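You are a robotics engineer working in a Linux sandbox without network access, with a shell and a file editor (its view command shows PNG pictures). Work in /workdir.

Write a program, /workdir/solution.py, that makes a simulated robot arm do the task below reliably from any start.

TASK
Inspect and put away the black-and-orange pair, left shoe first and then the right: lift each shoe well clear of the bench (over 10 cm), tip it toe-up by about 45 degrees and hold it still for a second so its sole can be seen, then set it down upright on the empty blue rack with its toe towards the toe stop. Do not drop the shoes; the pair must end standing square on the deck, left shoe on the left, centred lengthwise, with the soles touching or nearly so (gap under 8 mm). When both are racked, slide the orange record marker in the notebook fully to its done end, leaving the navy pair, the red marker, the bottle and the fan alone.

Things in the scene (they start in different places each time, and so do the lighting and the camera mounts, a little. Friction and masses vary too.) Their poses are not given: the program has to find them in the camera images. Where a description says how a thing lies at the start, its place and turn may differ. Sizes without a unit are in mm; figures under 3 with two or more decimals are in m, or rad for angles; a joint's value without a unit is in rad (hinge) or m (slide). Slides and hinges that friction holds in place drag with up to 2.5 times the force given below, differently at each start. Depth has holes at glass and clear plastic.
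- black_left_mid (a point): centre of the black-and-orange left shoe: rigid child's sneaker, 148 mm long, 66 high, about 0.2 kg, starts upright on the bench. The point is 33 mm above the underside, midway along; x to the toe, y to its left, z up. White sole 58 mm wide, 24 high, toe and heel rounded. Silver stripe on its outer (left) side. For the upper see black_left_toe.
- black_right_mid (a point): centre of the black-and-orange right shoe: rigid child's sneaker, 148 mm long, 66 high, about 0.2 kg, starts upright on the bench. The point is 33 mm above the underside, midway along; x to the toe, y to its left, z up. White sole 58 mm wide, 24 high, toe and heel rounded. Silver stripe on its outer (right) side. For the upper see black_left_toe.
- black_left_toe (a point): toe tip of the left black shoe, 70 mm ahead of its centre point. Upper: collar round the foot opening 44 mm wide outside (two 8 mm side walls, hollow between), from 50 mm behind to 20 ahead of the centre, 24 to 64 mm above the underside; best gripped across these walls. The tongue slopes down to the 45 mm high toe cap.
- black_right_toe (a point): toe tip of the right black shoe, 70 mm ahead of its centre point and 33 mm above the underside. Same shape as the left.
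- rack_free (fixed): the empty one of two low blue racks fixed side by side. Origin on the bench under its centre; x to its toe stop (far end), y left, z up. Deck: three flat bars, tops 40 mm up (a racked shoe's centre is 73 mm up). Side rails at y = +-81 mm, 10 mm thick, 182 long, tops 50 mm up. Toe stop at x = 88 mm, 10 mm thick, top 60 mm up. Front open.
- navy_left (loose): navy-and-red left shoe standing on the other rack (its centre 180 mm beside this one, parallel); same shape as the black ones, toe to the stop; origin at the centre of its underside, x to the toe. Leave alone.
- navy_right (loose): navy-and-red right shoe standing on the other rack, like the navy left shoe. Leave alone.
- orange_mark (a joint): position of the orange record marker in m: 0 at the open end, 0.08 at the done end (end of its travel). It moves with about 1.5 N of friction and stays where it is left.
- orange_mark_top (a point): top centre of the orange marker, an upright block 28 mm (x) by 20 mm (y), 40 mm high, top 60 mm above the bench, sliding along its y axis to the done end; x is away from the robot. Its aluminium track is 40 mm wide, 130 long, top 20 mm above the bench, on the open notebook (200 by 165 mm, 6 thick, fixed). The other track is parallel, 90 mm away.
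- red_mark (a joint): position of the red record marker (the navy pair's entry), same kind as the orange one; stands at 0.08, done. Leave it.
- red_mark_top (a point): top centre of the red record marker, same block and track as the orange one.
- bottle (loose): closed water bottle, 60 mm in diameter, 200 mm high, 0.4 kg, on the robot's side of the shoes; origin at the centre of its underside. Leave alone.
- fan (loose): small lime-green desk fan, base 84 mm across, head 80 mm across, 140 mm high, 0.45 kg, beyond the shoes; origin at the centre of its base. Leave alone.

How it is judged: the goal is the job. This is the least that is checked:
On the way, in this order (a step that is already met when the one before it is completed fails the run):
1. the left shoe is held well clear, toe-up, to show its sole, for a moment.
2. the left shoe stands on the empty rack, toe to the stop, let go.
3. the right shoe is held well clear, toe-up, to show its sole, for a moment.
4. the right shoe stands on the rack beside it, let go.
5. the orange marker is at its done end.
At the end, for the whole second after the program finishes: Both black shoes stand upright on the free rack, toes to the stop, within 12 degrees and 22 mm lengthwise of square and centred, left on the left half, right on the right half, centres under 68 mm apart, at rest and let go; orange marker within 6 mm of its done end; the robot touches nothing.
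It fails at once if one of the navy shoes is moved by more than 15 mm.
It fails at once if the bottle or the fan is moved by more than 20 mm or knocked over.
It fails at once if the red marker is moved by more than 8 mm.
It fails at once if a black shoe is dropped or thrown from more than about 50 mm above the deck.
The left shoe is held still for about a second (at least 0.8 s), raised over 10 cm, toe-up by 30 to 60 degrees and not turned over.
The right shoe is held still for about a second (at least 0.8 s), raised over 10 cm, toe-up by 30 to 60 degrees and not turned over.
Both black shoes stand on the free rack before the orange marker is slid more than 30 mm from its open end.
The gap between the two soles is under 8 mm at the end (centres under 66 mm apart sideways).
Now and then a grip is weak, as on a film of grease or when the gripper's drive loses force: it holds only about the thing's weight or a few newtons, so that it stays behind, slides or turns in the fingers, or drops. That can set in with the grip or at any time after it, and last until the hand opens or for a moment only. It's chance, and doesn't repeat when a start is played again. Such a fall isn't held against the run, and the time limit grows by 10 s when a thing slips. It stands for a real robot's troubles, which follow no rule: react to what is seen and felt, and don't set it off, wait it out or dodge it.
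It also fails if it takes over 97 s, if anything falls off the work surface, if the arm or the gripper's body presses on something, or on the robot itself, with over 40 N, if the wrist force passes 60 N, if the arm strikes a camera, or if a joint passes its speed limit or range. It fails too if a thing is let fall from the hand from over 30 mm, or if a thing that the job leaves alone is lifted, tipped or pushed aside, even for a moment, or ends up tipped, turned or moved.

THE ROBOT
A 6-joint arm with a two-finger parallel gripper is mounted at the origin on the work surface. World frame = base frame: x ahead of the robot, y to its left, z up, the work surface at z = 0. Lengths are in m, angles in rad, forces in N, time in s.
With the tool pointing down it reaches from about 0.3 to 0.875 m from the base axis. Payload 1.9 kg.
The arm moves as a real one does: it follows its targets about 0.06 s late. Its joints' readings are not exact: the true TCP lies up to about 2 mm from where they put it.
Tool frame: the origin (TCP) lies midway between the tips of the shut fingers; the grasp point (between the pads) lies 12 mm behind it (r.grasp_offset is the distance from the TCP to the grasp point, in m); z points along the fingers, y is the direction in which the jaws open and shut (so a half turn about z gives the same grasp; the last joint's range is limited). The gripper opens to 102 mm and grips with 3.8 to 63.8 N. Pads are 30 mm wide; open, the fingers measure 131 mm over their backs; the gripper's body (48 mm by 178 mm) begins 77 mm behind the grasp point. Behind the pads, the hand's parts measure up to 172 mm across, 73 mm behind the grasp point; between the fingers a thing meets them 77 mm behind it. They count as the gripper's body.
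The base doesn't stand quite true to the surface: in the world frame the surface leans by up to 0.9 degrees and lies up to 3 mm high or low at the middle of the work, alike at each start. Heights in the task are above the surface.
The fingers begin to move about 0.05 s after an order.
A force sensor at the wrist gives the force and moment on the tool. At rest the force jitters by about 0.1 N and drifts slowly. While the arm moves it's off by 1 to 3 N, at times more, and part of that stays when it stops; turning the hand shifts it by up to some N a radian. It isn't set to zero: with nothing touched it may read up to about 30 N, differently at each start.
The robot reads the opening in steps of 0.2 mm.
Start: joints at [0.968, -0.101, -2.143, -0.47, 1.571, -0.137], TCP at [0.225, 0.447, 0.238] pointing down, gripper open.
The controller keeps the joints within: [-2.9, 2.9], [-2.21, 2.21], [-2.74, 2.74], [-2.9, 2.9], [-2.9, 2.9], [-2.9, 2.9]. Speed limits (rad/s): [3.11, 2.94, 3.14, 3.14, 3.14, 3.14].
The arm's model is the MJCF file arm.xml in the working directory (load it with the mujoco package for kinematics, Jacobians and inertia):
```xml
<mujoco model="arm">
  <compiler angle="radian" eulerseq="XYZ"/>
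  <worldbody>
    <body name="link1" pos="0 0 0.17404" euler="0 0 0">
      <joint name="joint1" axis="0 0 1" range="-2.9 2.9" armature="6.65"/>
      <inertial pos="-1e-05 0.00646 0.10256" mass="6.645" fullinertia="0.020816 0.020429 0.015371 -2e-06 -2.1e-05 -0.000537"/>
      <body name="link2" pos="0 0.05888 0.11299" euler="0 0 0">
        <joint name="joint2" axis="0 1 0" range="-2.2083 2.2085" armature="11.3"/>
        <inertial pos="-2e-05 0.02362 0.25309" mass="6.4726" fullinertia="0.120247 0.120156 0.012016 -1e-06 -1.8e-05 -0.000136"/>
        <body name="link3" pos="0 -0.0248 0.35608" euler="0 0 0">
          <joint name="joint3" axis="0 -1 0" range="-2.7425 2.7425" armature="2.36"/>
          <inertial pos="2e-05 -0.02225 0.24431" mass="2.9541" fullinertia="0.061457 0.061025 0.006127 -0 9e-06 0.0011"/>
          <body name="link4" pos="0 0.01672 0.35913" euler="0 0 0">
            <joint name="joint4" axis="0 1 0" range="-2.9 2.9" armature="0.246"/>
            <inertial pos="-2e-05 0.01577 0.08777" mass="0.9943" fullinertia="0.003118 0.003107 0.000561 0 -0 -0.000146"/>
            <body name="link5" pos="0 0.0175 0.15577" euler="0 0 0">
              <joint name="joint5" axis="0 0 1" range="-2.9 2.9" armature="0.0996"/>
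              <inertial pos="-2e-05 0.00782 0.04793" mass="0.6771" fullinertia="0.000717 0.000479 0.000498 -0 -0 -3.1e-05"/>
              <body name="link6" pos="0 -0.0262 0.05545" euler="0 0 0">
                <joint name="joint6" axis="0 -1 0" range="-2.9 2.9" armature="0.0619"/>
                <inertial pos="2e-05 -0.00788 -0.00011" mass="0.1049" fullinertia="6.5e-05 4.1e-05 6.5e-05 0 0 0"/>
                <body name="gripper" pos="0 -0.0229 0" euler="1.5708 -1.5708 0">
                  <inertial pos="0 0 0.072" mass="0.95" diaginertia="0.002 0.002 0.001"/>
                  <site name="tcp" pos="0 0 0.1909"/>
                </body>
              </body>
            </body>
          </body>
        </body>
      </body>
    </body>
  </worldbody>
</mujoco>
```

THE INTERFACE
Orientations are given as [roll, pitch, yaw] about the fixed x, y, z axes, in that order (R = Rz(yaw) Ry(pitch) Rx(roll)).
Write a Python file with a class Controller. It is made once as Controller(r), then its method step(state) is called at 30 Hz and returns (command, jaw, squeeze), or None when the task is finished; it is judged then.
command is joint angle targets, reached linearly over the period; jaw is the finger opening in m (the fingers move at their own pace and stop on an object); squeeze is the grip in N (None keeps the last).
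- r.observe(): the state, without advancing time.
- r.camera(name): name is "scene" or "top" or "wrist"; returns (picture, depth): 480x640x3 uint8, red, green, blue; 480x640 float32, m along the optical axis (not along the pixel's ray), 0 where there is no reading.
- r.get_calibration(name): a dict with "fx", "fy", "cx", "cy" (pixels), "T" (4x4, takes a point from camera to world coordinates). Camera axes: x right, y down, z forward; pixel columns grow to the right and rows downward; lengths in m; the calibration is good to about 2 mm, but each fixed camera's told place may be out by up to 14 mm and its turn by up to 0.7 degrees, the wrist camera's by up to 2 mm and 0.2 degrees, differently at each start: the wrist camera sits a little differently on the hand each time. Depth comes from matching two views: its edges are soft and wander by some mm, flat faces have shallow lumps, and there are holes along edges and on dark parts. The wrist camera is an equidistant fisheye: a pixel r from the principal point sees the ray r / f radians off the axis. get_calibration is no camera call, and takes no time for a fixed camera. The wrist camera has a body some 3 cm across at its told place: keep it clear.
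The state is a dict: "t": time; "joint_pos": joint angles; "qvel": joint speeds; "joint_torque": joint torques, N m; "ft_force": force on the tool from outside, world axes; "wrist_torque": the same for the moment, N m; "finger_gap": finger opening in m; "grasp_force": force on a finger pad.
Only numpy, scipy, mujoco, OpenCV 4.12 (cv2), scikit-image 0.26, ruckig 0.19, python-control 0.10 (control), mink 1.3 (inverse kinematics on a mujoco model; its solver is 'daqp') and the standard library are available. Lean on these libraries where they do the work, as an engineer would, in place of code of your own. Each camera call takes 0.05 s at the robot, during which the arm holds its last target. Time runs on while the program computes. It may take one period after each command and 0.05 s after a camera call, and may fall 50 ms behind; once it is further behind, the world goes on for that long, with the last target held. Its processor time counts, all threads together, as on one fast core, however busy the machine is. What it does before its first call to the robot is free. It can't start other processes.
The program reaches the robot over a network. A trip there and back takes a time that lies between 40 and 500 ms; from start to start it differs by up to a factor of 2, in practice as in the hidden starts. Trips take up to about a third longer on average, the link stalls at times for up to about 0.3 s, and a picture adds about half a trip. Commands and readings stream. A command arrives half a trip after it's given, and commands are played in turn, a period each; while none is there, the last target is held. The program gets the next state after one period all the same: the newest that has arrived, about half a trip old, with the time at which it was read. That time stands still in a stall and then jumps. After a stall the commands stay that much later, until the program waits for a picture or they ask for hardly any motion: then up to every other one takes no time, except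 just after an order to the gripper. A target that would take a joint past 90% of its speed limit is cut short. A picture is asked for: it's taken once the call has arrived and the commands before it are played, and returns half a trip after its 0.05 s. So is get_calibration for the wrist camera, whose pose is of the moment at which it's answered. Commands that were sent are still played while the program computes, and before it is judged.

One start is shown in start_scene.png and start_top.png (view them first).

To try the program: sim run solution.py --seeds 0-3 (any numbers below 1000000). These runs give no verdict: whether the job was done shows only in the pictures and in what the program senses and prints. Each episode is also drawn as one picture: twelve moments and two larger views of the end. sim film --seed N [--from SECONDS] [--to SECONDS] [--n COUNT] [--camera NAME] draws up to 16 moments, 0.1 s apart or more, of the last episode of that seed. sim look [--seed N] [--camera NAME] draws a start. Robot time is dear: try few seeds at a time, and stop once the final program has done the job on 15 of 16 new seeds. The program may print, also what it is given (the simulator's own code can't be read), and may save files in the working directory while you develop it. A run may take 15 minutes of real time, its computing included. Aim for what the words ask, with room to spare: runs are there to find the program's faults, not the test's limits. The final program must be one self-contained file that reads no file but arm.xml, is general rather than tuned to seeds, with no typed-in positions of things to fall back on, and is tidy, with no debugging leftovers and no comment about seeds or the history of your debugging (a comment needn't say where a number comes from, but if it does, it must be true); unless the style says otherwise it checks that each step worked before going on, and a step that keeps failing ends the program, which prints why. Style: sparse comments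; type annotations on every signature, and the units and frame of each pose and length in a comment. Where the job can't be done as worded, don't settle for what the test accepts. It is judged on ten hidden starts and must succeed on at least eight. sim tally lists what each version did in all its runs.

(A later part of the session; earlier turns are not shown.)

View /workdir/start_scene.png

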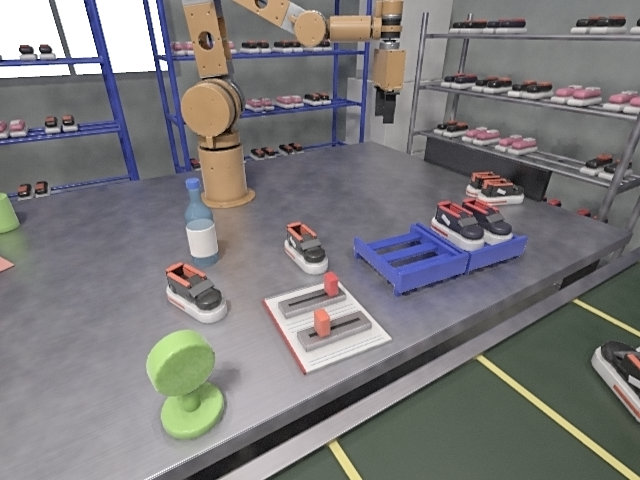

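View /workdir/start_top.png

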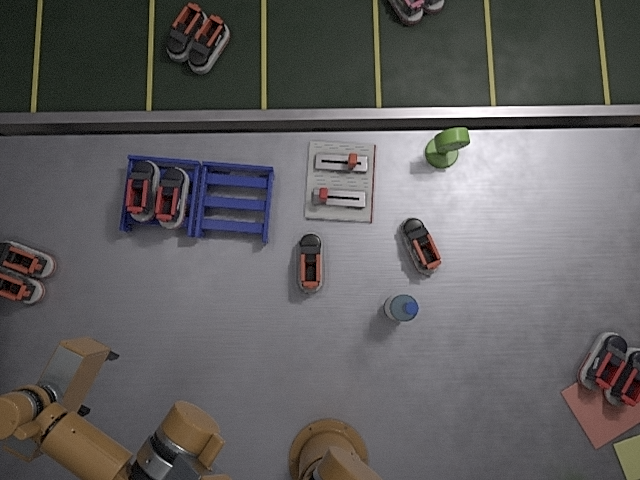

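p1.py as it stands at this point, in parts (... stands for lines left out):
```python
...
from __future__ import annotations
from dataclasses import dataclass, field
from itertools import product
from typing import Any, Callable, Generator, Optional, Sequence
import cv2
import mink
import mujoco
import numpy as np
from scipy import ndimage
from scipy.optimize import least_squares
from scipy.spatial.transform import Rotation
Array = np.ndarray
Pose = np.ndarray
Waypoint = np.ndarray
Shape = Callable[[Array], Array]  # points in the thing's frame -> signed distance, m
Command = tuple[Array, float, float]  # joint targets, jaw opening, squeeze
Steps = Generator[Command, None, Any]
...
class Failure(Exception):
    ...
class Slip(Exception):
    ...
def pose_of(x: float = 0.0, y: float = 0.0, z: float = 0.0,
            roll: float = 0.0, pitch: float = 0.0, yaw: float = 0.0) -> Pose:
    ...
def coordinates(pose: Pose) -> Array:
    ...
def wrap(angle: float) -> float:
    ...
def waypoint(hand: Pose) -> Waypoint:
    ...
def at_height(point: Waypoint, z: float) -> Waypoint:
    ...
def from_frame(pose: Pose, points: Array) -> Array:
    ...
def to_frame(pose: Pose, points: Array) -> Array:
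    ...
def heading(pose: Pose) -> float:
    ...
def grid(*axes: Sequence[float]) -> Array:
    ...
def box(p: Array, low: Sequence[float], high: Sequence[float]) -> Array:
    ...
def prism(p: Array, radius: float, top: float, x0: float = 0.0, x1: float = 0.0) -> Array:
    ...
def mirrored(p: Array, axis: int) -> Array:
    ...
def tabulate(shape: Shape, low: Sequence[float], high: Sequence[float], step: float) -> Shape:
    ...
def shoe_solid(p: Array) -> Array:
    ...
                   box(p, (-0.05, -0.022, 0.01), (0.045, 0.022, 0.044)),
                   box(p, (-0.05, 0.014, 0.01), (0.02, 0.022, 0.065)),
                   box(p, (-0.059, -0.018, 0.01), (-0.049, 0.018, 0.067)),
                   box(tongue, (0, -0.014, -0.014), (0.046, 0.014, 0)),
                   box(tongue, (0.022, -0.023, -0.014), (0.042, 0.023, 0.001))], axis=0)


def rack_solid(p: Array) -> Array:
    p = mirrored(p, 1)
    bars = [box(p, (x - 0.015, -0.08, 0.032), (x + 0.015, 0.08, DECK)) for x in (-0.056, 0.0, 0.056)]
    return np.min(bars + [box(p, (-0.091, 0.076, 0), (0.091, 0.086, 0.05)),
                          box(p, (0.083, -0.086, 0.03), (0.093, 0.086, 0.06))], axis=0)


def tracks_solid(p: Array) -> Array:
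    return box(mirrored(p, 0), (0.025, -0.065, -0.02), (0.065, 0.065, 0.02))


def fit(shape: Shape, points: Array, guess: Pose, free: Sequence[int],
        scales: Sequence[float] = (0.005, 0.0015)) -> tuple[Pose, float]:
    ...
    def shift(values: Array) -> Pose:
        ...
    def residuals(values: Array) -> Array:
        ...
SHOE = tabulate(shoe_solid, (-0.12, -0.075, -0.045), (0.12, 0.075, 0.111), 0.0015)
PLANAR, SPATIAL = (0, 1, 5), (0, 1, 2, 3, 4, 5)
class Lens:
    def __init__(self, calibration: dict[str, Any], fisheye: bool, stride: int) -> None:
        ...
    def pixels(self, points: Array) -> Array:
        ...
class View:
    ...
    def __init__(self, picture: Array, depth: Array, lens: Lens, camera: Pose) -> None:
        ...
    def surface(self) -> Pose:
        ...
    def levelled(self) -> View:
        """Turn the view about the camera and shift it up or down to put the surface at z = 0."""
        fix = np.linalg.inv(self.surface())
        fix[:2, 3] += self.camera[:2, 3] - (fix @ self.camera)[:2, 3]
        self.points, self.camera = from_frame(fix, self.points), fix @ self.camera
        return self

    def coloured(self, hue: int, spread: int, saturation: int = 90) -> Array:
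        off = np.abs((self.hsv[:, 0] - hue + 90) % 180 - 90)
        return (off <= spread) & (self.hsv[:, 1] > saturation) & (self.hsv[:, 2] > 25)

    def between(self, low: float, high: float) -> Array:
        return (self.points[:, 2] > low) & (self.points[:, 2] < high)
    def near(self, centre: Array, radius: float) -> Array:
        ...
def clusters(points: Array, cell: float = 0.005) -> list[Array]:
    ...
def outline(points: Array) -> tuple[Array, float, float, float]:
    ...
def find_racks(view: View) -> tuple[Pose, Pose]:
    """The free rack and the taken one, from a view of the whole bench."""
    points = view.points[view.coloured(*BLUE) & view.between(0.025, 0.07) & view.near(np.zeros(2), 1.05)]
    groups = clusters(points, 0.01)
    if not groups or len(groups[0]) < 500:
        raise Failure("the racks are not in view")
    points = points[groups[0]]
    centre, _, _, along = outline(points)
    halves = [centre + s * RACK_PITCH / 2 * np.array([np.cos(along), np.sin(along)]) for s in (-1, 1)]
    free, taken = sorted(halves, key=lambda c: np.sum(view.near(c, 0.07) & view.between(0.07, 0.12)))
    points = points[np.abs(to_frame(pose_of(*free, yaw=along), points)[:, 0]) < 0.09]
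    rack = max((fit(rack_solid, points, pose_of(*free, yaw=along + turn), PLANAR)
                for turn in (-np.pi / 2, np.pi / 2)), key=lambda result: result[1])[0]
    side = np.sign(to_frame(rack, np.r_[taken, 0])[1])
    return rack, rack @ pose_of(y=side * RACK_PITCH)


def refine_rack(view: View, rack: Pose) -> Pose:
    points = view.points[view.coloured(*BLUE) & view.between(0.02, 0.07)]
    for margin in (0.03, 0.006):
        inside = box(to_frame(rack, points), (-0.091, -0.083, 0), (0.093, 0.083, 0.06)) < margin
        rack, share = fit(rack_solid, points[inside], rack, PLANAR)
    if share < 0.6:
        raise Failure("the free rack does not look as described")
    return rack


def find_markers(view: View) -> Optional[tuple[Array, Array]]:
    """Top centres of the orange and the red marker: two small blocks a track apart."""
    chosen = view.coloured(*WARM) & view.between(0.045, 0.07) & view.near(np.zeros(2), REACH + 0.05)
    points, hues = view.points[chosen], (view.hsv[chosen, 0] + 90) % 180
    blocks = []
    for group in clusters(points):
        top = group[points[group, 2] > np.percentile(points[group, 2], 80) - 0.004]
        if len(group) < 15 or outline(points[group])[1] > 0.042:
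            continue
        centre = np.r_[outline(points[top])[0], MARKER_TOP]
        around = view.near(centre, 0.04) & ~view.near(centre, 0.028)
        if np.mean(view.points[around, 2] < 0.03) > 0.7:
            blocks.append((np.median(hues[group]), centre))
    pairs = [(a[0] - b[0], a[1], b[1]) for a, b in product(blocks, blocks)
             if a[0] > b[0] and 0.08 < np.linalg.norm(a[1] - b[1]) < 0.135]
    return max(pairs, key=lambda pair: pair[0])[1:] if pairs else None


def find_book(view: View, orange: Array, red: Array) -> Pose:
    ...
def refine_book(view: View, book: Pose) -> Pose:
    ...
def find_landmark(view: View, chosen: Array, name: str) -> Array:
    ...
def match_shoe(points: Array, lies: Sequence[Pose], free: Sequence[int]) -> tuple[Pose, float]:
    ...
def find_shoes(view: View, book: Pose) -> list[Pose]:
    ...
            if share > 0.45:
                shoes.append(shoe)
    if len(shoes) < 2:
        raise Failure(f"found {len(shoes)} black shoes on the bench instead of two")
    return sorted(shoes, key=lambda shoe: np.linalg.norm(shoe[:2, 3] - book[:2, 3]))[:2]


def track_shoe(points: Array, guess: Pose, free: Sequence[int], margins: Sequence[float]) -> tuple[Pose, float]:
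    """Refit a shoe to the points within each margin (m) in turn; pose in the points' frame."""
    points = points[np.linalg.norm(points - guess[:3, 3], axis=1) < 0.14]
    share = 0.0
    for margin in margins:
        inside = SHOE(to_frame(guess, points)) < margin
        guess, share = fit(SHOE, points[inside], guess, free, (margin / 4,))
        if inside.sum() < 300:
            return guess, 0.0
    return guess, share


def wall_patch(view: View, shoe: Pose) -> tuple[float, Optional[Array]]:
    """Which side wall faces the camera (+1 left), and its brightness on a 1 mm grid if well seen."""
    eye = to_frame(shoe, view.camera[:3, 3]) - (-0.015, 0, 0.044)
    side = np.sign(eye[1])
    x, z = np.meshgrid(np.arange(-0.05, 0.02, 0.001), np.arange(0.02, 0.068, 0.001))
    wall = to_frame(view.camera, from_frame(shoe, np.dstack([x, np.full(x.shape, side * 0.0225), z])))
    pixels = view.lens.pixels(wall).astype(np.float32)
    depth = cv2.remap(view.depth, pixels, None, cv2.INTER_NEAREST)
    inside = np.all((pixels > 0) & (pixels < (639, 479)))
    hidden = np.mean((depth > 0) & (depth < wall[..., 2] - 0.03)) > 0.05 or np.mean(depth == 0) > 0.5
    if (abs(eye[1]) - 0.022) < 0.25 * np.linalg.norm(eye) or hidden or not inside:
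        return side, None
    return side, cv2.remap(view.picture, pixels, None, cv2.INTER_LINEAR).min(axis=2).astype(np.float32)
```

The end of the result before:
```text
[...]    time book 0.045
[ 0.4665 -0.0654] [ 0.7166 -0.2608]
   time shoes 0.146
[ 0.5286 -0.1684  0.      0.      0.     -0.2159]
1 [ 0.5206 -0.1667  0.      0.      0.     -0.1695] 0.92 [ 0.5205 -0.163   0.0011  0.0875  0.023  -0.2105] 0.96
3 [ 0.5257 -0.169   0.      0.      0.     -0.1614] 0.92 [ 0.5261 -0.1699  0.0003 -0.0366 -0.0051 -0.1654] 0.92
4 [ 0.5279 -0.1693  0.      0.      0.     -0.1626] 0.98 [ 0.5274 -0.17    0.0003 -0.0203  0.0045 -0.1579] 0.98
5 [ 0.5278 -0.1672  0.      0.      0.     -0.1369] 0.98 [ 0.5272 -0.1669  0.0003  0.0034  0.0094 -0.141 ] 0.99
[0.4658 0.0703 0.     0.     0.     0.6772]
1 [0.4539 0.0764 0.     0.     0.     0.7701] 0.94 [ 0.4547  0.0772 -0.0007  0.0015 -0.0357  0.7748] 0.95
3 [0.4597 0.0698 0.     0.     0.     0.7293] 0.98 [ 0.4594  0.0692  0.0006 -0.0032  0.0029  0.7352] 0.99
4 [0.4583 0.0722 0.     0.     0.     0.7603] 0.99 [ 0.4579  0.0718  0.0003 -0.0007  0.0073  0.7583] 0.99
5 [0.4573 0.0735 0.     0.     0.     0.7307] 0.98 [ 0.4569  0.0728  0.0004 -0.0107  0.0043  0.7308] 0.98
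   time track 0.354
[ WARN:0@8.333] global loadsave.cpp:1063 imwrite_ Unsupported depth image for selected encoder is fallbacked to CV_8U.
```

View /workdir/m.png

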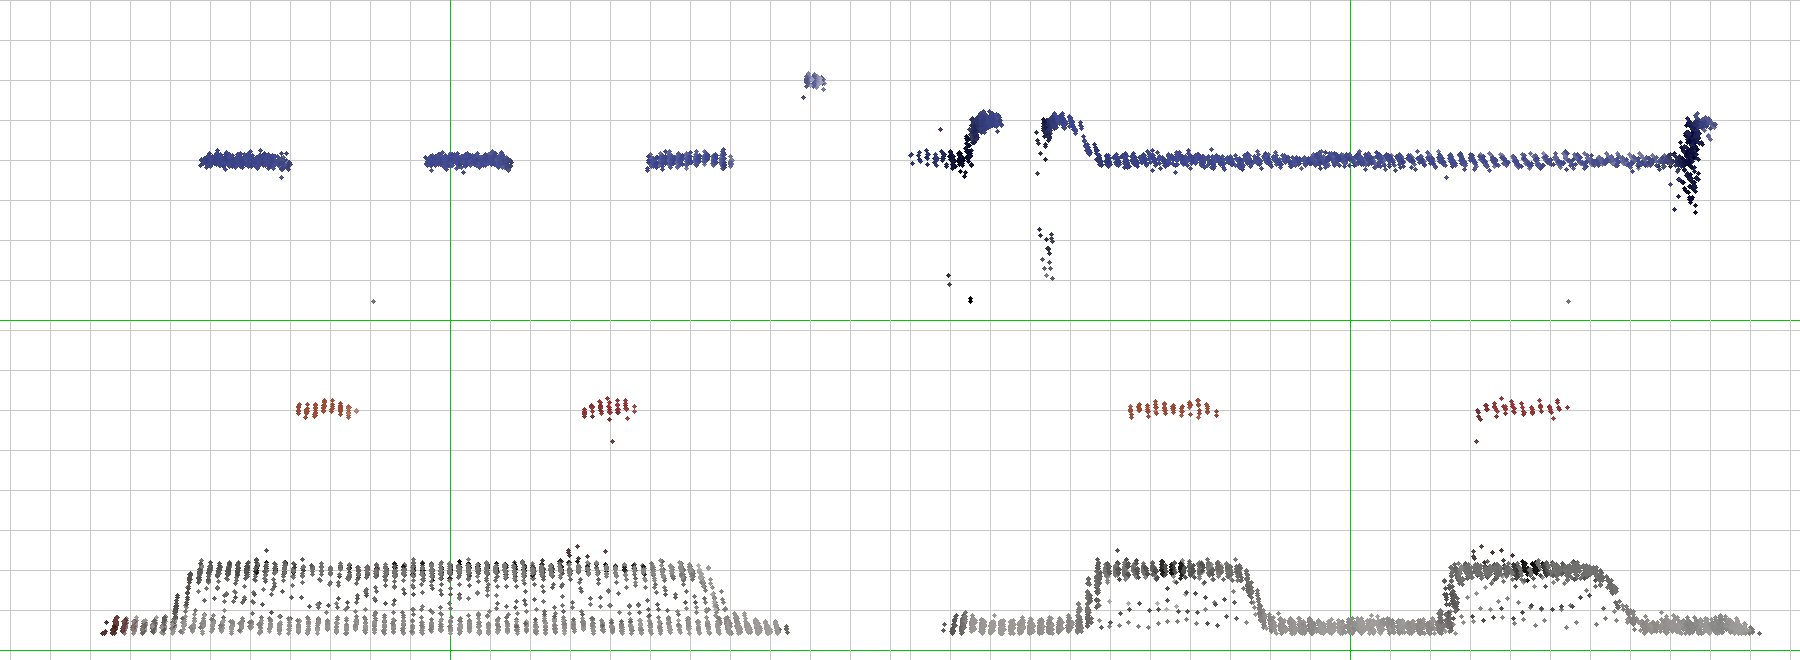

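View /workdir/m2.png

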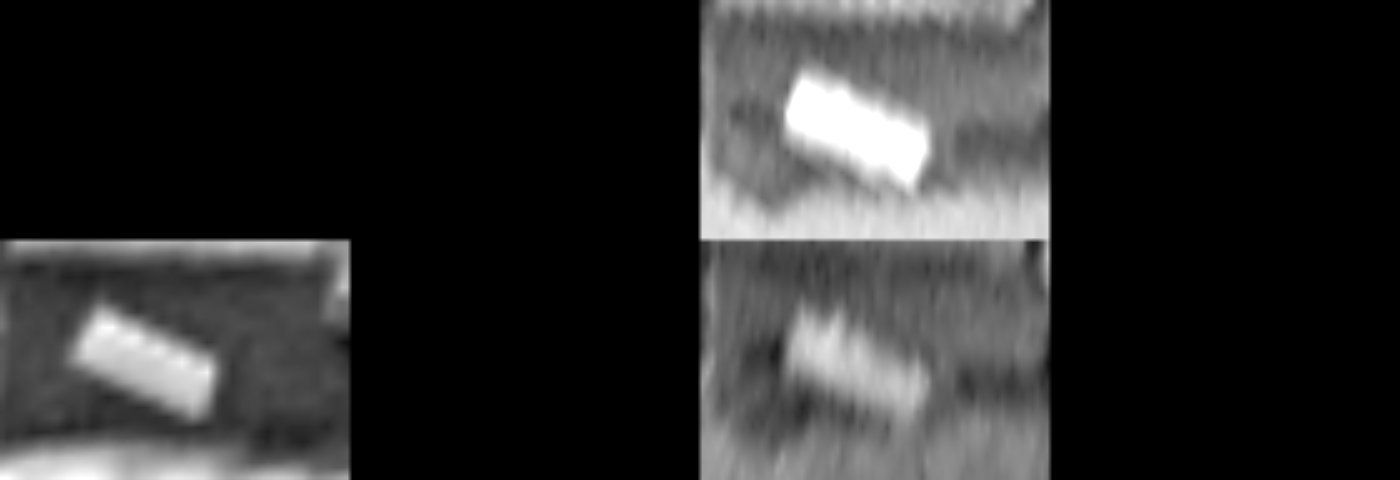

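```bash
cd /workdir; cat > const.py <<'E'
PERIOD = 1 / 30
REACH = 0.85
BLUE, GREEN, WARM = (117, 12), (45, 15), (3, 14)  # OpenCV hue and spread

DECK = 0.04
RACK_PITCH = 0.18
TRACK_PITCH = 0.09
TRAVEL = 0.08
MARKER_TOP = 0.06
SOLE_WIDTH = 0.058
COLLAR_WIDTH = 0.044
SOLE_GAP = 0.0035  # aimed for between the racked soles

GRIP_POINT = (-0.008, 0.0, 0.047)  # shoe frame
FREE_HEIGHT = 0.25  # TCP over the bench: clears the bottle
CARRY_HEIGHT = 0.125  # a carried shoe's underside over the bench
SHOW_HEIGHT = 0.215  # grip point over the bench while the sole is shown
SHOW_PITCH = np.radians(-45)
WIDE_JAW, PICK_JAW, RELEASE_JAW = 0.102, 0.075, COLLAR_WIDTH + 0.008
FIRM, LIGHT = 35.0, 14.0  # squeeze for carrying and for setting down
ATTEMPTS = 5

E
python - <<'E'
s=open('p1.py').read()
a=s.index('def rack_solid');b=s.index('def tracks_solid')
s=s[:a]+'''def rack_lines(p: Array) -> Array:
    """Distance to the centre lines of the rack's top faces, which eroded depth edges do not move."""
    p = mirrored(p, 1)
    bars = [box(p, (x, 0, DECK), (x, 0.081, DECK)) for x in (-0.055, 0.0, 0.055)]
    return np.min(bars + [box(p, (-0.091, 0.081, 0.05), (0.091, 0.081, 0.05)),
                          box(p, (0.088, 0, 0.06), (0.088, 0.086, 0.06))], axis=0)


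'''+s[b:]
a=s.index('    points = points[np.abs(to_frame(pose_of(*free');b=s.index('def find_markers')
s=s[:a]+'''    rack = pose_of(*free, yaw=along + np.pi / 2)
    local = to_frame(rack, points)
    inner = local[np.abs(local[:, 1]) < 0.06]
    if inner[np.argsort(inner[:, 2])[-len(inner) // 12:], 0].mean() < 0:  # the toe stop is the highest part
        rack = rack @ pose_of(yaw=np.pi)
    side = np.sign(to_frame(rack, np.r_[taken, 0])[1])
    return rack, rack @ pose_of(y=side * RACK_PITCH)


def refine_rack(view: View, rack: Pose) -> Pose:
    points = view.points[view.coloured(*BLUE) & view.between(0.036, 0.066)]
    for margin in (0.02, 0.006, 0.004):
        inside = box(to_frame(rack, points), (-0.091, -0.086, 0), (0.093, 0.086, 0.07)) < margin
        rack, _ = fit(rack_lines, points[inside], rack, PLANAR, (0.015,))
    if inside.sum() < 500 or np.mean(rack_lines(to_frame(rack, points[inside])) < 0.016) < 0.9:
        raise Failure("the free rack does not look as described")
    return rack


'''+s[b:]
a=s.index('def wall_patch')
s=s[:a]+'''def leftness(view: View, shoe: Pose) -> float:
    """Evidence from the side wall in view: up to +1 for a left shoe, -1 for a right, 0 if unseen."""
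    eye = to_frame(shoe, view.camera[:3, 3]) - (-0.02, 0, 0.042)
    side = np.sign(eye[1])
    if abs(eye[1]) - COLLAR_WIDTH / 2 < 0.25 * np.linalg.norm(eye):
        return 0.0
    x, z = np.meshgrid(np.arange(-0.046, 0.009, 0.001), np.arange(0.027, 0.058, 0.001))
    wall = np.dstack([x, np.full(x.shape, side * COLLAR_WIDTH / 2), z])
    wall = to_frame(view.camera, from_frame(shoe, wall))
    pixels = view.lens.pixels(wall).astype(np.float32)
    depth = cv2.remap(view.depth, pixels, None, cv2.INTER_NEAREST)
    hidden = np.mean((depth > 0) & (depth < wall[..., 2] - 0.03)) > 0.05 or np.mean(depth == 0) > 0.5
    if hidden or not np.all((pixels > 0) & (pixels < (639, 479))):
        return 0.0
    grey = cv2.remap(view.picture, pixels, None, cv2.INTER_LINEAR).min(axis=2) + 10.0
    contrast = 0.0
    for x0, z0 in product((-0.023, -0.019, -0.015), (0.035, 0.038, 0.041, 0.044, 0.047)):
        along, across = 0.91 * (x - x0) - 0.41 * (z - z0), 0.41 * (x - x0) + 0.91 * (z - z0)
        stripe = (np.abs(along) < 0.01) & (np.abs(across) < 0.003)
        flanks = [(np.abs(z - z0) < 0.004) & (np.abs(s * (x - x0) - 0.02) < 0.003) for s in (-1, 1)]
        flanks.append((np.abs(along) < 0.01) & (np.abs(across - 0.01) < 0.002))
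        contrast = max(contrast, np.log(np.median(grey[stripe]) / max(np.median(grey[f]) for f in flanks)))
    return float(side * np.clip((contrast - 0.25) / 0.2, -1, 1))

'''
open('p1.py','w').write(s)
E
cat > p2.py <<'E'

# ---------------------------------------------------------------- planning

FLIP = np.diag([1.0, -1.0, -1.0, 1.0])  # between the hand frame and the tool frame
BODY_PROBES = np.vstack([grid((-0.024, 0, 0.024), np.linspace(-0.089, 0.089, 11), (0.085, 0.12, 0.155, 0.19)),
                         grid((0.056, 0.096), (-0.032, 0.008), (0.149, 0.189))])  # hand frame, with the camera
SHOE_PROBES = grid(np.linspace(-0.07, 0.07, 6), (-0.029, 0.029), (0, 0.055))  # shoe frame


def finger_probes(jaw: float) -> Array:
    """Points on the backs of the fingers, hand frame."""
    return np.array([(x, side * (jaw / 2 + thickness), z) for x, side in product((-0.015, 0.015), (-1, 1))
                     for z, thickness in ((0, 0.01), (0.02, 0.011), (0.045, 0.015), (0.065, 0.027))])


def polyline(points: Sequence[Waypoint], count: int = 8) -> Array:
    return np.vstack([np.linspace(a, b, count) for a, b in zip(points, points[1:])])


def placed(path: Array, probes: Array) -> Array:
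    """Hand-frame probes at each waypoint of a path, in the bench frame."""
    turns = Rotation.from_euler("xyz", path[:, 3:]).as_matrix()
    return probes @ turns.transpose(0, 2, 1) + path[:, None, :3]


def wrist_link(path: Array) -> Array:
    """Points from the last joint to joint 4 at each waypoint, in the bench frame, to about 1 cm."""
    wrist = placed(path, np.array([[0, 0, 0.214]]))[:, 0]
    up = (wrist - path[:, :3]) / 0.214
    bearing = np.arctan2(wrist[:, 1], wrist[:, 0]) - 0.068 / np.hypot(wrist[:, 0], wrist[:, 1])
    link = np.cross(np.c_[-np.sin(bearing), np.cos(bearing), 0 * bearing], up)
    link /= np.linalg.norm(link, axis=1, keepdims=True)
    return (wrist + 0.026 * up)[:, None] - np.linspace(0, 0.211, 5)[:, None] * link[:, None]


def reachable(path: Array) -> bool:
    joint4 = wrist_link(path)[:, -1]
    radius = np.hypot(joint4[:, 0], joint4[:, 1])
    twist = path[:, 5] - np.arctan2(path[:, 1], path[:, 0])
    return bool(radius.min() > 0.15 and np.hypot(radius, joint4[:, 2] - 0.287).max() < 0.705
                and np.abs(twist).max() < 2.6)


@dataclass
class Layout:
    """What stands where; bottle, fan and markers are centres in the bench frame."""
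    rack: Pose
    taken_rack: Pose
    book: Pose
    bottle: Array
    fan: Array
    markers: tuple[Array, Array]
    shoes: list[Pose] = field(default_factory=list)

    def distance(self, p: Array, skip: Optional[int] = None) -> Array:
        """From points to the things that stand on the bench, but for the shoe to skip."""
        bottle, fan = p - np.r_[self.bottle, 0], p - np.r_[self.fan, 0]
        parts = [prism(bottle, 0.03, 0.155), prism(bottle, 0.018, 0.2), prism(fan, 0.047, 0.14),
                 box(to_frame(self.taken_rack, p), (-0.08, -0.066, 0), (0.08, 0.066, 0.107))]
        parts += [prism(p - np.r_[marker[:2], 0], 0.018, MARKER_TOP) for marker in self.markers]
        parts += [prism(to_frame(shoe, p), 0.026, 0.066, -0.045, 0.045)
                  for i, shoe in enumerate(self.shoes) if i != skip]
        return np.min(parts, axis=0)

    def clearance(self, path: Array, probes: Array, skip: Optional[int] = None) -> float:
        """Least distance of the probes (hand frame) and the wrist from things; -1 if out of reach."""
        if not reachable(path):
            return -1.0
        return min(self.distance(placed(path, probes), skip).min(),
                   self.distance(wrist_link(path), skip).min() - 0.055)

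    def floor_space(self, xy: Array, skip: int, free_rack: bool = True) -> Array:
        """Distance along the bench from spots to the nearest thing."""
        p = np.c_[xy, np.full(len(xy), 0.001)]
        fixtures = [self.book, self.taken_rack] + [self.rack] * free_rack
        return np.min([self.distance(p, skip)]
                      + [box(to_frame(f, p), (-0.1, -0.088, 0), (0.1, 0.088, 1)) for f in fixtures], axis=0)

    def route(self, start: Waypoint, goal: Waypoint, probes: Array, skip: int) -> Optional[list[Waypoint]]:
        """A short carrying route that keeps clear of things and, where it can, over open bench."""
        step = goal[:2] - start[:2]
        sideways = np.array([-step[1], step[0]]) / (np.linalg.norm(step) + 1e-9)
        options = []
        for share, offset in product((0.25, 0.5, 0.75), (0, -0.06, 0.06, -0.12, 0.12, -0.2, 0.2)):
            via = start + share * (goal - start) + np.r_[offset * sideways, np.zeros(4)]
            xy = polyline([start, via, goal])[:, :2]
            exposure = np.clip(1 - self.floor_space(xy, skip, False) / 0.07, 0, 1)
            cost = np.linalg.norm(np.diff(xy, axis=0), axis=1) @ (1 + 4 * exposure[1:])
            options.append((cost, [via, goal]))
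        high = FREE_HEIGHT + 0.04
        routes = [route for _, route in sorted(options, key=lambda option: option[0])[:8]]
        routes.append([at_height(start, high), at_height(goal, high), goal])
        needed = min(0.03, self.clearance(np.array([start, goal]), probes, skip) - 0.002)
        return next((route for route in routes
                     if self.clearance(polyline([start] + route), probes, skip) >= max(needed, 0.0)), None)

    def open_spots(self, skip: int, start: Array, goal: Array) -> Array:
        """Spots (x, y) on the bench, best first: roomy and near the way from start to goal."""
        spots = grid(np.arange(0, REACH, 0.04), np.arange(-REACH, REACH, 0.04))
        spots = spots[np.abs(np.linalg.norm(spots, axis=1) - 0.54) < 0.13]
        detour = np.linalg.norm(spots - start, axis=1) + np.linalg.norm(spots - goal, axis=1)
        cramped = np.maximum(0, 0.15 - self.floor_space(spots, skip))
        return spots[np.argsort(detour + 8 * cramped)[:25]]


# ---------------------------------------------------------------- the arm

class Arm:
    """Streams hand motions as joint targets, and takes pictures in the bench frame."""

    def __init__(self, robot: Any) -> None:
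        model = mujoco.MjModel.from_xml_path("arm.xml")
        self.configuration = mink.Configuration(model)
        self.task = mink.FrameTask("tcp", "site", position_cost=1.0, orientation_cost=0.3)
        self.limits = [mink.ConfigurationLimit(model, min_distance_from_limits=0.03)]
        self.robot = robot
        self.state = robot.observe()
        self.joints = np.array(self.state["joint_pos"])
        self.jaw, self.squeeze = WIDE_JAW, FIRM
        self.holding = False
        self.bench = np.eye(4)  # world frame
        wrist, self.top = robot.get_calibration("wrist"), robot.get_calibration("top")
        self.wrist_lens, self.top_lens = Lens(wrist, True, 2), Lens(self.top, False, 1)
        self.camera_in_hand = np.linalg.inv(self.hand()) @ wrist["T"]
        self.bench = self.wrist_view().surface()
        self.target = waypoint(self.hand())

    def hand(self) -> Pose:
        self.configuration.update(np.array(self.state["joint_pos"]))
        tool = self.configuration.get_transform_frame_to_world("tcp", "site").as_matrix()
        return np.linalg.inv(self.bench) @ tool @ FLIP

    def wrist_view(self, in_hand: bool = False) -> View:
        picture, depth = self.robot.camera("wrist")
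        self.state = self.robot.observe()
        camera = self.camera_in_hand if in_hand else self.hand() @ self.camera_in_hand
        return View(picture, depth, self.wrist_lens, camera)

    def top_view(self) -> View:
        return View(*self.robot.camera("top"), self.top_lens, np.linalg.inv(self.bench) @ self.top["T"]).levelled()

    def solve(self, point: Waypoint) -> Array:
        self.configuration.update(self.joints)
        self.task.set_target(mink.SE3.from_matrix(self.bench @ pose_of(*point) @ FLIP))
        for _ in range(8):
            velocity = mink.solve_ik(self.configuration, [self.task], 1.0, "daqp", 1e-6, limits=self.limits)
            self.configuration.integrate_inplace(velocity, 1.0)
            if np.linalg.norm(self.task.compute_error(self.configuration)) < 1e-4:
                return self.configuration.q
        raise Failure(f"the hand cannot reach {np.round(point, 3)}")

    def send(self, point: Waypoint) -> Steps:
        """One period towards a nearby waypoint, or more if a joint would have to hurry."""
        start, goal = self.joints, self.solve(point)
        count = int(np.abs(goal - start).max() / (2.3 * PERIOD)) + 1
        self.target = point
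        for i in range(count):
            self.joints = start + (goal - start) * (i + 1) / count
            yield self.joints, self.jaw, self.squeeze

    def wait(self, seconds: float) -> Steps:
        for _ in range(round(seconds / PERIOD)):
            yield from self.send(self.target)
            self.check_grip()

    def check_grip(self) -> None:
        if self.holding and self.state["finger_gap"] < COLLAR_WIDTH - 0.012:
            raise Slip("the shoe has left the fingers")

    def move(self, *points: Waypoint, speed: float | Sequence[float] = 0.45, turn: float = 1.4) -> Steps:
        """Through the waypoints with rounded corners; speed in m/s (one, or one a leg), turn in rad/s."""
        knots = np.array([self.target, *points])
        legs = np.diff(knots, axis=0)
        times = np.maximum(np.linalg.norm(legs[:, :3], axis=1) / speed, np.linalg.norm(legs[:, 3:], axis=1) / turn)
        times = np.r_[0, np.cumsum(times + 1e-6)]
        window = np.hanning(15)[1:-1]
        clock = np.arange(1 - len(window), times[-1] / PERIOD + len(window)) * PERIOD
        path = np.array([np.convolve(np.interp(clock, times, column), window / window.sum(), "valid")
                         for column in knots.T]).T
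        lost = None
        for i, point in enumerate(path):
            yield from self.send(point)
            try:
                self.check_grip()
            except Slip as slip:
                lost = slip
                yield from self.brake(path[i:])
                break
        if lost:
            raise lost

    def brake(self, path: Array) -> Steps:
        """Come to rest along the rest of a path."""
        for progress in np.cumsum(np.linspace(1, 0, 10)[1:-1]):
            yield from self.send(np.array([np.interp(progress, np.arange(len(path)), column) for column in path.T]))

    def settle(self) -> Steps:
        """Wait until the arm is reported to be where it was sent."""
        for _ in range(45):
            if np.abs(self.state["joint_pos"] - self.joints).max() < 0.002 and np.abs(self.state["qvel"]).max() < 0.02:
                return
            yield from self.wait(PERIOD)

    def creep(self, direction: Array, distance: float, force: float) -> Steps:
        """Advance slowly along a unit direction (bench frame); True if resisted by the force."""
        yield from self.settle()
        readings = []
        for _ in range(3):
            yield from self.wait(PERIOD)
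            readings.append(self.state["ft_force"] @ direction)
        start, origin, sent = self.target, self.hand()[:3, 3], 0.0
        for _ in range(round(distance / 0.0002) + 30):
            gone = (self.hand()[:3, 3] - origin) @ direction
            if np.mean(readings) - self.state["ft_force"] @ direction > force:
                yield from self.send(start + np.r_[gone * direction, 0, 0, 0])
                return True
            if gone > distance - 0.0005:
                break
            # Never more than a little ahead of the last report, in case the link stalls.
            sent = min(sent + 0.0004, gone + 0.0025, distance)
            yield from self.send(start + np.r_[sent * direction, 0, 0, 0])
            self.check_grip()
        return False

    def set_jaw(self, jaw: float) -> Steps:
        """Open or shut the fingers and wait until they have stopped."""
        self.jaw, self.holding = jaw, False
        before, gaps = self.state["finger_gap"], []
        for _ in range(60):
            yield from self.wait(PERIOD)
            gap = self.state["finger_gap"]
            gaps.append((self.state["t"], gap))
            recent = dict(gaps)
            stopped = len(recent) > 3 and np.ptp(list(recent.values())[-4:]) < 0.0005
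            if abs(gap - jaw) < 0.0007 or (stopped and abs(gap - before) > 0.002):
                return


# ---------------------------------------------------------------- the job

class Controller:
    def __init__(self, r: Any) -> None:
        self.robot = r
        self.arm: Optional[Arm] = None
        self.steps = self.run()

    def step(self, state: dict[str, Any]) -> Optional[Command]:
        if self.arm is not None:
            self.arm.state = state
        try:
            return next(self.steps, None)
        except Failure as failure:
            self.say(f"stopped: {failure}")
            return None

    def say(self, text: str) -> None:
        print(f"{self.robot.observe()['t']:5.1f} s  {text}")

    def run(self) -> Steps:
        self.arm = Arm(self.robot)
        yield from self.survey()
        for index in (0, 1):
            yield from self.put_away(index)
        yield from self.record()
        self.say("done")

    # -- looking

    def look_from(self, xy: Array, yaw: float, height: float = FREE_HEIGHT) -> Steps:
        """A wrist view with the camera over a spot on the bench and the TCP at the height."""
        arm = self.arm
        point = waypoint(pose_of(*xy, height, yaw=yaw) @ pose_of(*-arm.camera_in_hand[:2, 3]))
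        bearing, radius = np.arctan2(point[1], point[0]), np.linalg.norm(point[:2])
        point[:2] *= np.clip(radius, 0.38, 0.8) / radius
        point[5] = np.clip(point[5], bearing - 2.5, bearing + 2.5)
        yield from self.travel(point)
        yield from arm.settle()
        return arm.wrist_view().levelled()

    def travel(self, *points: Waypoint, speed: Sequence[float] = ()) -> Steps:
        """Rise, cross over everything to the first waypoint, and go on through the rest at their speeds."""
        start, goal = self.arm.target, points[0]
        legs = []
        if np.linalg.norm(goal[:2] - start[:2]) > 0.03 or np.abs(goal[3:] - start[3:]).max() > 0.2:
            legs = [at_height(start, max(start[2], FREE_HEIGHT)), at_height(goal, max(goal[2], FREE_HEIGHT))]
            middle = (legs[0] + legs[1]) / 2
            middle[:2] *= max(1, 0.42 / np.linalg.norm(middle[:2]))
            legs.insert(1, middle)
        yield from self.arm.move(*legs, *points, speed=[0.45] * (len(legs) + 1) + list(speed))

    def survey(self) -> Steps:
        top = self.arm.top_view()
        rack, taken = find_racks(top)
        markers = find_markers(top)
        if markers is None:
            raise Failure("the two markers are not in view")
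        book = find_book(top, *markers)
        bottle = find_landmark(top, top.coloured(*BLUE) & top.between(0.17, 0.22), "bottle")
        fan = find_landmark(top, top.coloured(*GREEN) & top.between(0.08, 0.16), "fan")
        rough = find_shoes(top, book)

        view = yield from self.look_from(rack[:2, 3], heading(rack))
        exact = refine_rack(view, rack)
        self.layout = Layout(exact, exact @ np.linalg.inv(rack) @ taken, book, bottle, fan, markers, list(rough))
        left_first = yield from self.tell_apart()

        # The top camera's place is out by as much as it misplaced the shoes.
        layout = self.layout
        shift = np.mean([fine[:3, 3] - coarse[:3, 3] for fine, coarse in zip(layout.shoes, rough)], axis=0)
        layout.bottle, layout.fan = bottle + shift[:2], fan + shift[:2]
        layout.book, layout.markers = pose_of(*shift) @ book, (markers[0] + shift, markers[1] + shift)
        if not left_first:
            layout.shoes.reverse()

    def tell_apart(self) -> Steps:
        """Look at the shoes' sides for the stripes; True if the first shoe is the left one."""
        layout = self.layout
        stations = []
        for shoe, side in product(layout.shoes, (-1, 1)):
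            eye = from_frame(shoe, np.array([-0.02, side * 0.17, FREE_HEIGHT + 0.17]))
            sight = np.linspace(from_frame(shoe, np.array([-0.02, 0, 0.04])), eye, 20)
            blocked = prism(sight - np.r_[layout.bottle, 0], 0.03, 0.2).min() < 0.025
            middle = (layout.shoes[0][:2, 3] + layout.shoes[1][:2, 3]) / 2
            stations.append((blocked + np.linalg.norm(eye[:2] - middle), eye[:2], heading(shoe)))
        evidence, seen = 0.0, set()
        for _, eye, yaw in sorted(stations, key=lambda station: station[0]):
            view = yield from self.look_from(eye, yaw)
            for i, sign in enumerate((1, -1)):
                shoe, share = track_shoe(view.points[view.between(0.008, 0.08)], layout.shoes[i], PLANAR, (0.025, 0.008))
                if share > 0.8:
                    layout.shoes[i] = shoe
                    seen.add(i)
                    evidence += sign * leftness(view, shoe)
            if abs(evidence) > 1.4 and len(seen) == 2:
                break
        if abs(evidence) < 0.5:
            raise Failure("the stripes do not tell the left shoe from the right")
        return evidence > 0

    def own_points(self, view: View, index: int) -> Array:
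        """The points of a view that may belong to a black shoe."""
        layout = self.layout
        points = view.points[view.between(0.009, 0.15) & ~view.coloured(*BLUE) & ~view.coloured(*GREEN)]
        keep = SHOE(to_frame(layout.shoes[1 - index], points)) > 0.003
        keep &= tracks_solid(to_frame(layout.book, points)) > 0.005
        keep &= prism(points - np.r_[layout.bottle, 0], 0.036, 0.2) > 0
        keep &= box(to_frame(layout.taken_rack, points), (-0.09, -0.08, 0), (0.09, 0.08, 0.112)) > 0
        for marker in layout.markers:
            keep &= prism(points - np.r_[marker[:2], 0], 0.021, MARKER_TOP + 0.004) > 0
        return points[keep]

    def locate(self, index: int) -> Steps:
        """Measure a shoe from above where it was last known to be, or else search for it."""
        shoes = self.layout.shoes
        for _ in range(3):
            view = yield from self.look_from(shoes[index][:2, 3], self.facing(shoes[index]))
            points = self.own_points(view, index)
            shoe, share = track_shoe(points, shoes[index], SPATIAL, (0.02, 0.008))
            if share > 0.85:
                shoes[index] = shoe
                return view
            shoes[index] = self.search(points, index)
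        raise Failure("the shoe cannot be made out")

    def facing(self, shoe: Pose) -> float:
        return heading(shoe)

    def search(self, points: Array, index: int) -> Pose:
        raise Failure("lost the shoe")

    def held_pose(self, expected: Pose) -> Steps:
        """Where the shoe is in the hand frame; raises Slip if it is no longer near the expected pose."""
        arm = self.arm
        yield from arm.settle()
        view = arm.wrist_view(in_hand=True)
        fingers = box(mirrored(view.points, 1), (-0.019, 0.019, -0.004), (0.019, 0.1, 0.2)) < 0
        points = view.points[~fingers & (view.points[:, 2] < 0.06) & ~view.coloured(*BLUE)]
        held, share = track_shoe(points, expected, SPATIAL, (0.03, 0.008))
        if share < 0.8:
            raise Slip("the shoe is not where it was gripped")
        return held

    # -- shoes

    def berth(self, index: int) -> Pose:
        """Where a shoe belongs: the left one by the rack, the right one by the left."""
        rack, pitch = self.layout.rack, SOLE_WIDTH + SOLE_GAP
        if index == 0:
            return rack @ pose_of(0, pitch / 2, DECK)
        left = coordinates(np.linalg.inv(rack) @ self.layout.shoes[0])
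        return rack @ pose_of(left[0], left[1], DECK, yaw=left[5]) @ pose_of(y=-pitch)

    def racked(self, index: int) -> bool:
        error = coordinates(np.linalg.inv(self.berth(index)) @ self.layout.shoes[index])
        return bool(np.all(np.abs(error) < (0.01, (0.006, 0.0035)[index], 0.005, 0.08, 0.06, 0.06)))

    def put_away(self, index: int) -> Steps:
        name, shown = ("left", "right")[index], False
        for attempt in range(ATTEMPTS + 1):
            yield from self.locate(index)
            if shown and self.racked(index):
                self.say(f"the {name} shoe is racked")
                return
            if attempt == ATTEMPTS:
                break
            try:
                yield from self.pick(index)
                if not shown:
                    yield from self.show(index)
                    shown = True
                yield from self.rack_up(index)
            except Slip as slip:
                self.say(f"{name} shoe: {slip}")
                yield from self.recover(index)
        raise Failure(f"the {name} shoe is not racked after {ATTEMPTS} tries")

    def choose_grip(self, index: int, jaw: float) -> Pose:
        """The hand in the shoe frame: across the collar, leaning no more than the neighbours demand."""
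        probes = np.vstack([BODY_PROBES, finger_probes(jaw)[finger_probes(jaw)[:, 2] > 0.06]])
        options = []
        for lean, slide in product(np.radians([0, 10, -10, 20, -20, 30]), (0, 0.01, -0.012)):
            grip = pose_of(*GRIP_POINT) @ pose_of(slide, pitch=lean) @ pose_of(z=-self.robot.grasp_offset)
            low = waypoint(self.layout.shoes[index] @ grip)
            room = self.layout.clearance(polyline([low, at_height(low, FREE_HEIGHT)]), probes, index)
            if reachable(waypoint(self.berth(index) @ grip)[None]):
                options.append((min(room, 0.022) - 0.012 * abs(lean) - 0.2 * abs(slide), room, grip))
            if options and options[0][1] > 0.022:
                break
        if not options or max(options, key=lambda option: option[0])[1] < 0.003:
            raise Failure("there is no room for the hand at the shoe")
        return max(options, key=lambda option: option[0])[2]

    def pick(self, index: int) -> Steps:
        arm, shoes = self.arm, self.layout.shoes
        crowded = np.linalg.norm(shoes[0][:2, 3] - shoes[1][:2, 3]) < 0.08
        arm.jaw, arm.squeeze = RELEASE_JAW if crowded else PICK_JAW, FIRM
        grip = self.choose_grip(index, arm.jaw)
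        low = waypoint(shoes[index] @ grip)
        yield from self.travel(at_height(low, low[2] + 0.17), at_height(low, low[2] + 0.04), low, speed=(0.35, 0.12))
        yield from arm.settle()
        yield from arm.set_jaw(0.0)
        self.held = np.linalg.inv(grip)  # the shoe in the hand frame
        if abs(arm.state["finger_gap"] - COLLAR_WIDTH) > 0.006:
            raise Slip("the fingers did not close on the collar")
        arm.holding = True
        lifted = at_height(low, CARRY_HEIGHT + grip[2, 3])
        yield from arm.move(at_height(low, low[2] + 0.02), lifted, speed=(0.1, 0.25))
        yield from self.confirm_hold()

    def confirm_hold(self) -> Steps:
        held = yield from self.held_pose(self.held)
        change = coordinates(np.linalg.inv(self.held) @ held)
        self.held = held
        if np.linalg.norm(change[:3]) > 0.007 or np.linalg.norm(change[3:]) > 0.1:
            raise Slip("the shoe has moved in the fingers")

    def laden_probes(self) -> Array:
        return np.vstack([BODY_PROBES[::2], finger_probes(COLLAR_WIDTH), from_frame(self.held, SHOE_PROBES)])

    def holding_at(self, shoe: Pose) -> Waypoint:
        """The waypoint that puts the held shoe at a pose; the pads keep it square to the jaws."""
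        x, y, z, _, pitch, yaw = coordinates(self.held)
        return waypoint(shoe @ np.linalg.inv(pose_of(x, y, z, 0, pitch, np.pi * round(yaw / np.pi))))

    def show(self, index: int) -> Steps:
        arm, layout, probes = self.arm, self.layout, self.laden_probes()
        yaws = heading(layout.rack) + np.radians([0, -30, 30, -60, 60])
        for spot, yaw in product(layout.open_spots(index, arm.target[:2], layout.rack[:2, 3]), yaws):
            level = self.holding_at(pose_of(*spot, CARRY_HEIGHT + 0.02, yaw=yaw))
            tipped = self.holding_at(pose_of(*spot, SHOW_HEIGHT, 0, SHOW_PITCH, yaw) @ pose_of(*-np.array(GRIP_POINT)))
            if layout.clearance(polyline([level, tipped]), probes, index) > 0.035:
                route = layout.route(arm.target, level, probes, index)
                if route:
                    break
        else:
            raise Failure("there is no room to show the sole")
        yield from arm.move(*route, tipped, speed=0.3, turn=1.1)
        yield from self.confirm_hold()
        yield from arm.wait(1.0)
        yield from self.confirm_hold()
        shoe = arm.hand() @ self.held
        if abs(coordinates(shoe)[4] - SHOW_PITCH) > 0.15 or from_frame(shoe, SHOE_PROBES)[:, 2].min() < 0.105:
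            raise Slip("the sole was not shown high and tipped")
        yield from arm.move(level, turn=1.1)

    def carry_over(self, index: int, shoe: Pose) -> Steps:
        above = self.holding_at(pose_of(z=CARRY_HEIGHT - shoe[2, 3]) @ shoe)
        route = self.layout.route(self.arm.target, above, self.laden_probes(), index)
        if route is None:
            raise Failure("there is no clear way to carry the shoe")
        yield from self.arm.move(*route, speed=0.3, turn=1.1)

    def rack_up(self, index: int) -> Steps:
        berth = self.berth(index)
        yield from self.carry_over(index, berth)
        yield from self.confirm_hold()
        yield from self.set_down(index, berth)

    def set_down(self, index: int, shoe: Pose) -> Steps:
        """Lower the held shoe until it is felt to stand, let go and rise clear of it."""
        arm, low = self.arm, self.holding_at(shoe)
        arm.squeeze = LIGHT
        yield from arm.move(at_height(low, arm.target[2]), at_height(low, low[2] + 0.03),
                            at_height(low, low[2] + 0.004), speed=(0.1, 0.2, 0.08))
        touched = yield from arm.creep(np.array([0, 0, -1.0]), 0.012, 3.0)
        self.layout.shoes[index] = shoe
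        yield from arm.set_jaw(RELEASE_JAW)
        yield from arm.move(at_height(arm.target, low[2] + 0.035), at_height(arm.target, low[2] + 0.1), speed=(0.12, 0.3))
        arm.jaw = WIDE_JAW

    def recover(self, index: int) -> Steps:
        raise Failure("no recovery")
        yield

    # -- the marker

    def read_markers(self, yaw: float) -> Steps:
        """How far the orange marker is from its done end, m."""
        layout = self.layout
        view = yield from self.look_from(layout.book[:2, 3], yaw)
        layout.book = refine_book(view, layout.book)
        markers = find_markers(view.only(view.near(layout.book[:3, 3], 0.13)))
        if markers is None:
            raise Failure("the two markers are not in view")
        layout.markers = markers
        orange, red = to_frame(layout.book, np.array(markers))
        return red[1] - orange[1]

    def record(self) -> Steps:
        arm, layout = self.arm, self.layout
        for attempt in range(3):
            left = yield from self.read_markers(heading(layout.book))
            if left < 0.003:
                return
            if attempt < 2:
                yield from self.push_marker(left)
        raise Failure("the orange marker does not reach its done end")

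    def push_marker(self, distance: float) -> Steps:
        """Push the orange marker along its track with the shut fingers until the end is felt."""
        arm, layout = self.arm, self.layout
        marker = pose_of(*layout.markers[0][:2], yaw=heading(layout.book))
        options = []
        for turn, half_depth in ((0, 0.009), (np.pi / 2, 0.015), (-np.pi / 2, 0.015)):
            contact = -0.01 - half_depth
            start, end = (waypoint(marker @ pose_of(0, y, 0.038, yaw=turn))
                          for y in (contact - 0.012, contact + distance - 0.006))
            path = polyline([at_height(start, FREE_HEIGHT), start, end, at_height(end, FREE_HEIGHT)])
            options.append((min(layout.clearance(path, BODY_PROBES), 0.025), start, end))
        room, start, end = max(options, key=lambda option: option[0])
        if room < 0.003:
            raise Failure("there is no room for the hand at the marker")
        arm.jaw, arm.squeeze = 0.0, LIGHT
        along = marker[:3, 1]
        yield from self.travel(at_height(start, 0.2), at_height(start, 0.08), start, speed=(0.35, 0.12))
        yield from arm.move(end, speed=0.07)
        yield from arm.creep(along, 0.013, 7.0)
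        back = arm.target - np.r_[0.008 * along, 0, 0, 0]
        yield from arm.move(back, at_height(back, 0.12), speed=(0.03, 0.3))
        arm.jaw = WIDE_JAW
E
python - <<'E'
s=open('p1.py').read().replace('#CONST\n',open('const.py').read())+open('p2.py').read()
s=s.replace('''    def coloured(self''','''    def only(self, chosen: Array) -> View:
        self.points, self.hsv = self.points[chosen], self.hsv[chosen]
        return self

    def coloured(self''')
open('solution.py','w').write(s)
E
cat > dbg_tail.py <<'E'


import pickle, time as _t
np.set_printoptions(precision=4,suppress=True,linewidth=200)
LOG=dict(views=[],states=[],ev=[])
_C=Controller
def _wrapfn(name,fmt):
    f=globals()[name]
    def g(*a,**k):
        r=f(*a,**k); LOG['ev'].append((CTL.arm.state['t'] if CTL.arm else 0,name,fmt(a,r))); return r
    globals()[name]=g
_wrapfn('track_shoe',lambda a,r:(coordinates(r[0]),round(r[1],2)))
_wrapfn('leftness',lambda a,r:r)
_wrapfn('refine_rack',lambda a,r:(coordinates(a[1]),coordinates(r)))
_wrapfn('find_markers',lambda a,r:r)
_vi=View.__init__
def _init(s,p,d,l,c):
    _vi(s,p,d,l,c); LOG['views'].append((CTL.arm.state['t'] if CTL.arm else 0,p,d,l.fisheye,c,CTL.arm.hand() if CTL.arm else None)); LOG['lens',l.fisheye]=(l.focal,l.centre)
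View.__init__=_init
def _wrapgen(cls,name):
    f=getattr(cls,name)
    def g(s,*a,**k):
        LOG['ev'].append((CTL.arm.state['t'],'> '+name,''))
        r=yield from f(s,*a,**k)
        if name in('creep','read_markers','tell_apart'): LOG['ev'].append((CTL.arm.state['t'],'< '+name,(r,CTL.arm.target)))
        if name=='locate': LOG['ev'].append((CTL.arm.state['t'],'< berth err',coordinates(np.linalg.inv(s.berth(a[0]))@s.layout.shoes[a[0]])))
        return r
    setattr(cls,name,g)
for n in 'pick show rack_up set_down recover locate push_marker read_markers tell_apart right_up'.split():
    if hasattr(_C,n): _wrapgen(_C,n)
_wrapgen(Arm,'creep')
class Controller(_C):
    def __init__(s,r):
        global CTL; CTL=s; super().__init__(r)
    def step(s,st):
        try: c=super().step(st)
        except Exception:
            import traceback; traceback.print_exc(file=__import__('sys').stdout); c=None
        if s.arm: LOG['states'].append((st,s.arm.target,s.arm.jaw,s.arm.squeeze,s.arm.holding))
        if c is None:
            LOG['layout']=vars(s.layout) if hasattr(s,'layout') else None
            fn=f'data/r_{_t.time_ns()%10**13//10**6}.pkl'; pickle.dump(LOG,open(fn,'wb')); print(fn)
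        return c
E
cat > ev.py <<'E'
import pickle,sys,numpy as np
np.set_printoptions(precision=4,suppress=True,linewidth=200)
L=pickle.load(open(sys.argv[1],'rb'))
for e in L['ev']: print(round(e[0],2),*e[1:])
if len(sys.argv)>2:
  for st,tg,j,sq,h in L['states']:
    if any(float(a)<=st['t']<=float(b) for a,b in zip(sys.argv[2::2],sys.argv[3::2])): print(round(st['t'],2),tg,st['ft_force'].round(1),st['wrist_torque'].round(2),round(st['finger_gap'],4),round(st['grasp_force'],1),j,sq)
E
cat > go.sh <<'E'
cat solution.py dbg_tail.py > dbg.py; sim run dbg.py --seeds $1
E
cat > t2.py <<'E'
import pickle,glob,time
from solution import *
np.set_printoptions(precision=4,suppress=True,linewidth=200)
D=pickle.load(open(sorted(glob.glob('data/c_*'))[-1],'rb'))
L={'top':Lens(D[0][3],False,1),'scene':Lens(D[1][3],False,1),'wrist':Lens(D[2][3],True,2)}
B=View(D[2][1],D[2][2],L['wrist'],D[2][3]['T']).surface()
V=[View(a,b,L[n],np.linalg.inv(B)@c['T']).levelled() for n,a,b,c,o in D]
rack,taken=find_racks(V[0]);print(coordinates(rack),coordinates(taken))
r2=refine_rack(V[3],rack);print(coordinates(r2))
for s in find_shoes(V[0],rack):
    for i in (1,3,4,5):
        v=V[i]; s2,sh=track_shoe(v.points[v.between(.008,.09)],s,PLANAR,(.025,.008)); print(leftness(v,s2))
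class R:
    grasp_offset=.012
    def observe(s): return D[2][4]
    def get_calibration(s,n): return D[0 if n=='top' else 2][3]
    def camera(s,n): return D[0 if n=='top' else 2][1:3]
a=Arm(R());t=time.process_time()
for p in ([.5,.1,.2,0,0,0],[.55,.2,.2,0,-.78,-.8],[.7,.1,.2,0,.4,.5]):
  n=len(list(a.move(np.array(p))));print(n,(time.process_time()-t)/n,a.joints,wrist_link(np.array([p]))[0,-1],a.configuration.data.xpos[4]);t=time.process_time()
E
python t2.py
```

```text
[ 0.5258  0.4246  0.      0.      0.     -0.076 ] [ 0.5122  0.2451  0.      0.      0.     -0.076 ]
[ 0.5128  0.4442  0.      0.      0.     -0.0774]
-1.0
0.0
-1.0
0.0
0.0
0.0
1.0
0.0
43 0.0005511952790697664 [ 0.065   0.0083 -2.1683 -0.5967  1.5686  0.065 ] [0.2894 0.0865 0.44  ] [0.2943 0.0701 0.4386]
37 0.0007093826486486574 [ 0.5103  0.3871 -2.1708 -1.2271  0.8255  1.2126] [0.2523 0.2274 0.313 ] [0.2652 0.2066 0.3171]
51 0.0007470061372548969 [ 0.0981  0.758  -0.9584  0.2347  1.4161 -0.3724] [0.5862 0.1266 0.4974] [0.5923 0.1094 0.4935]
```

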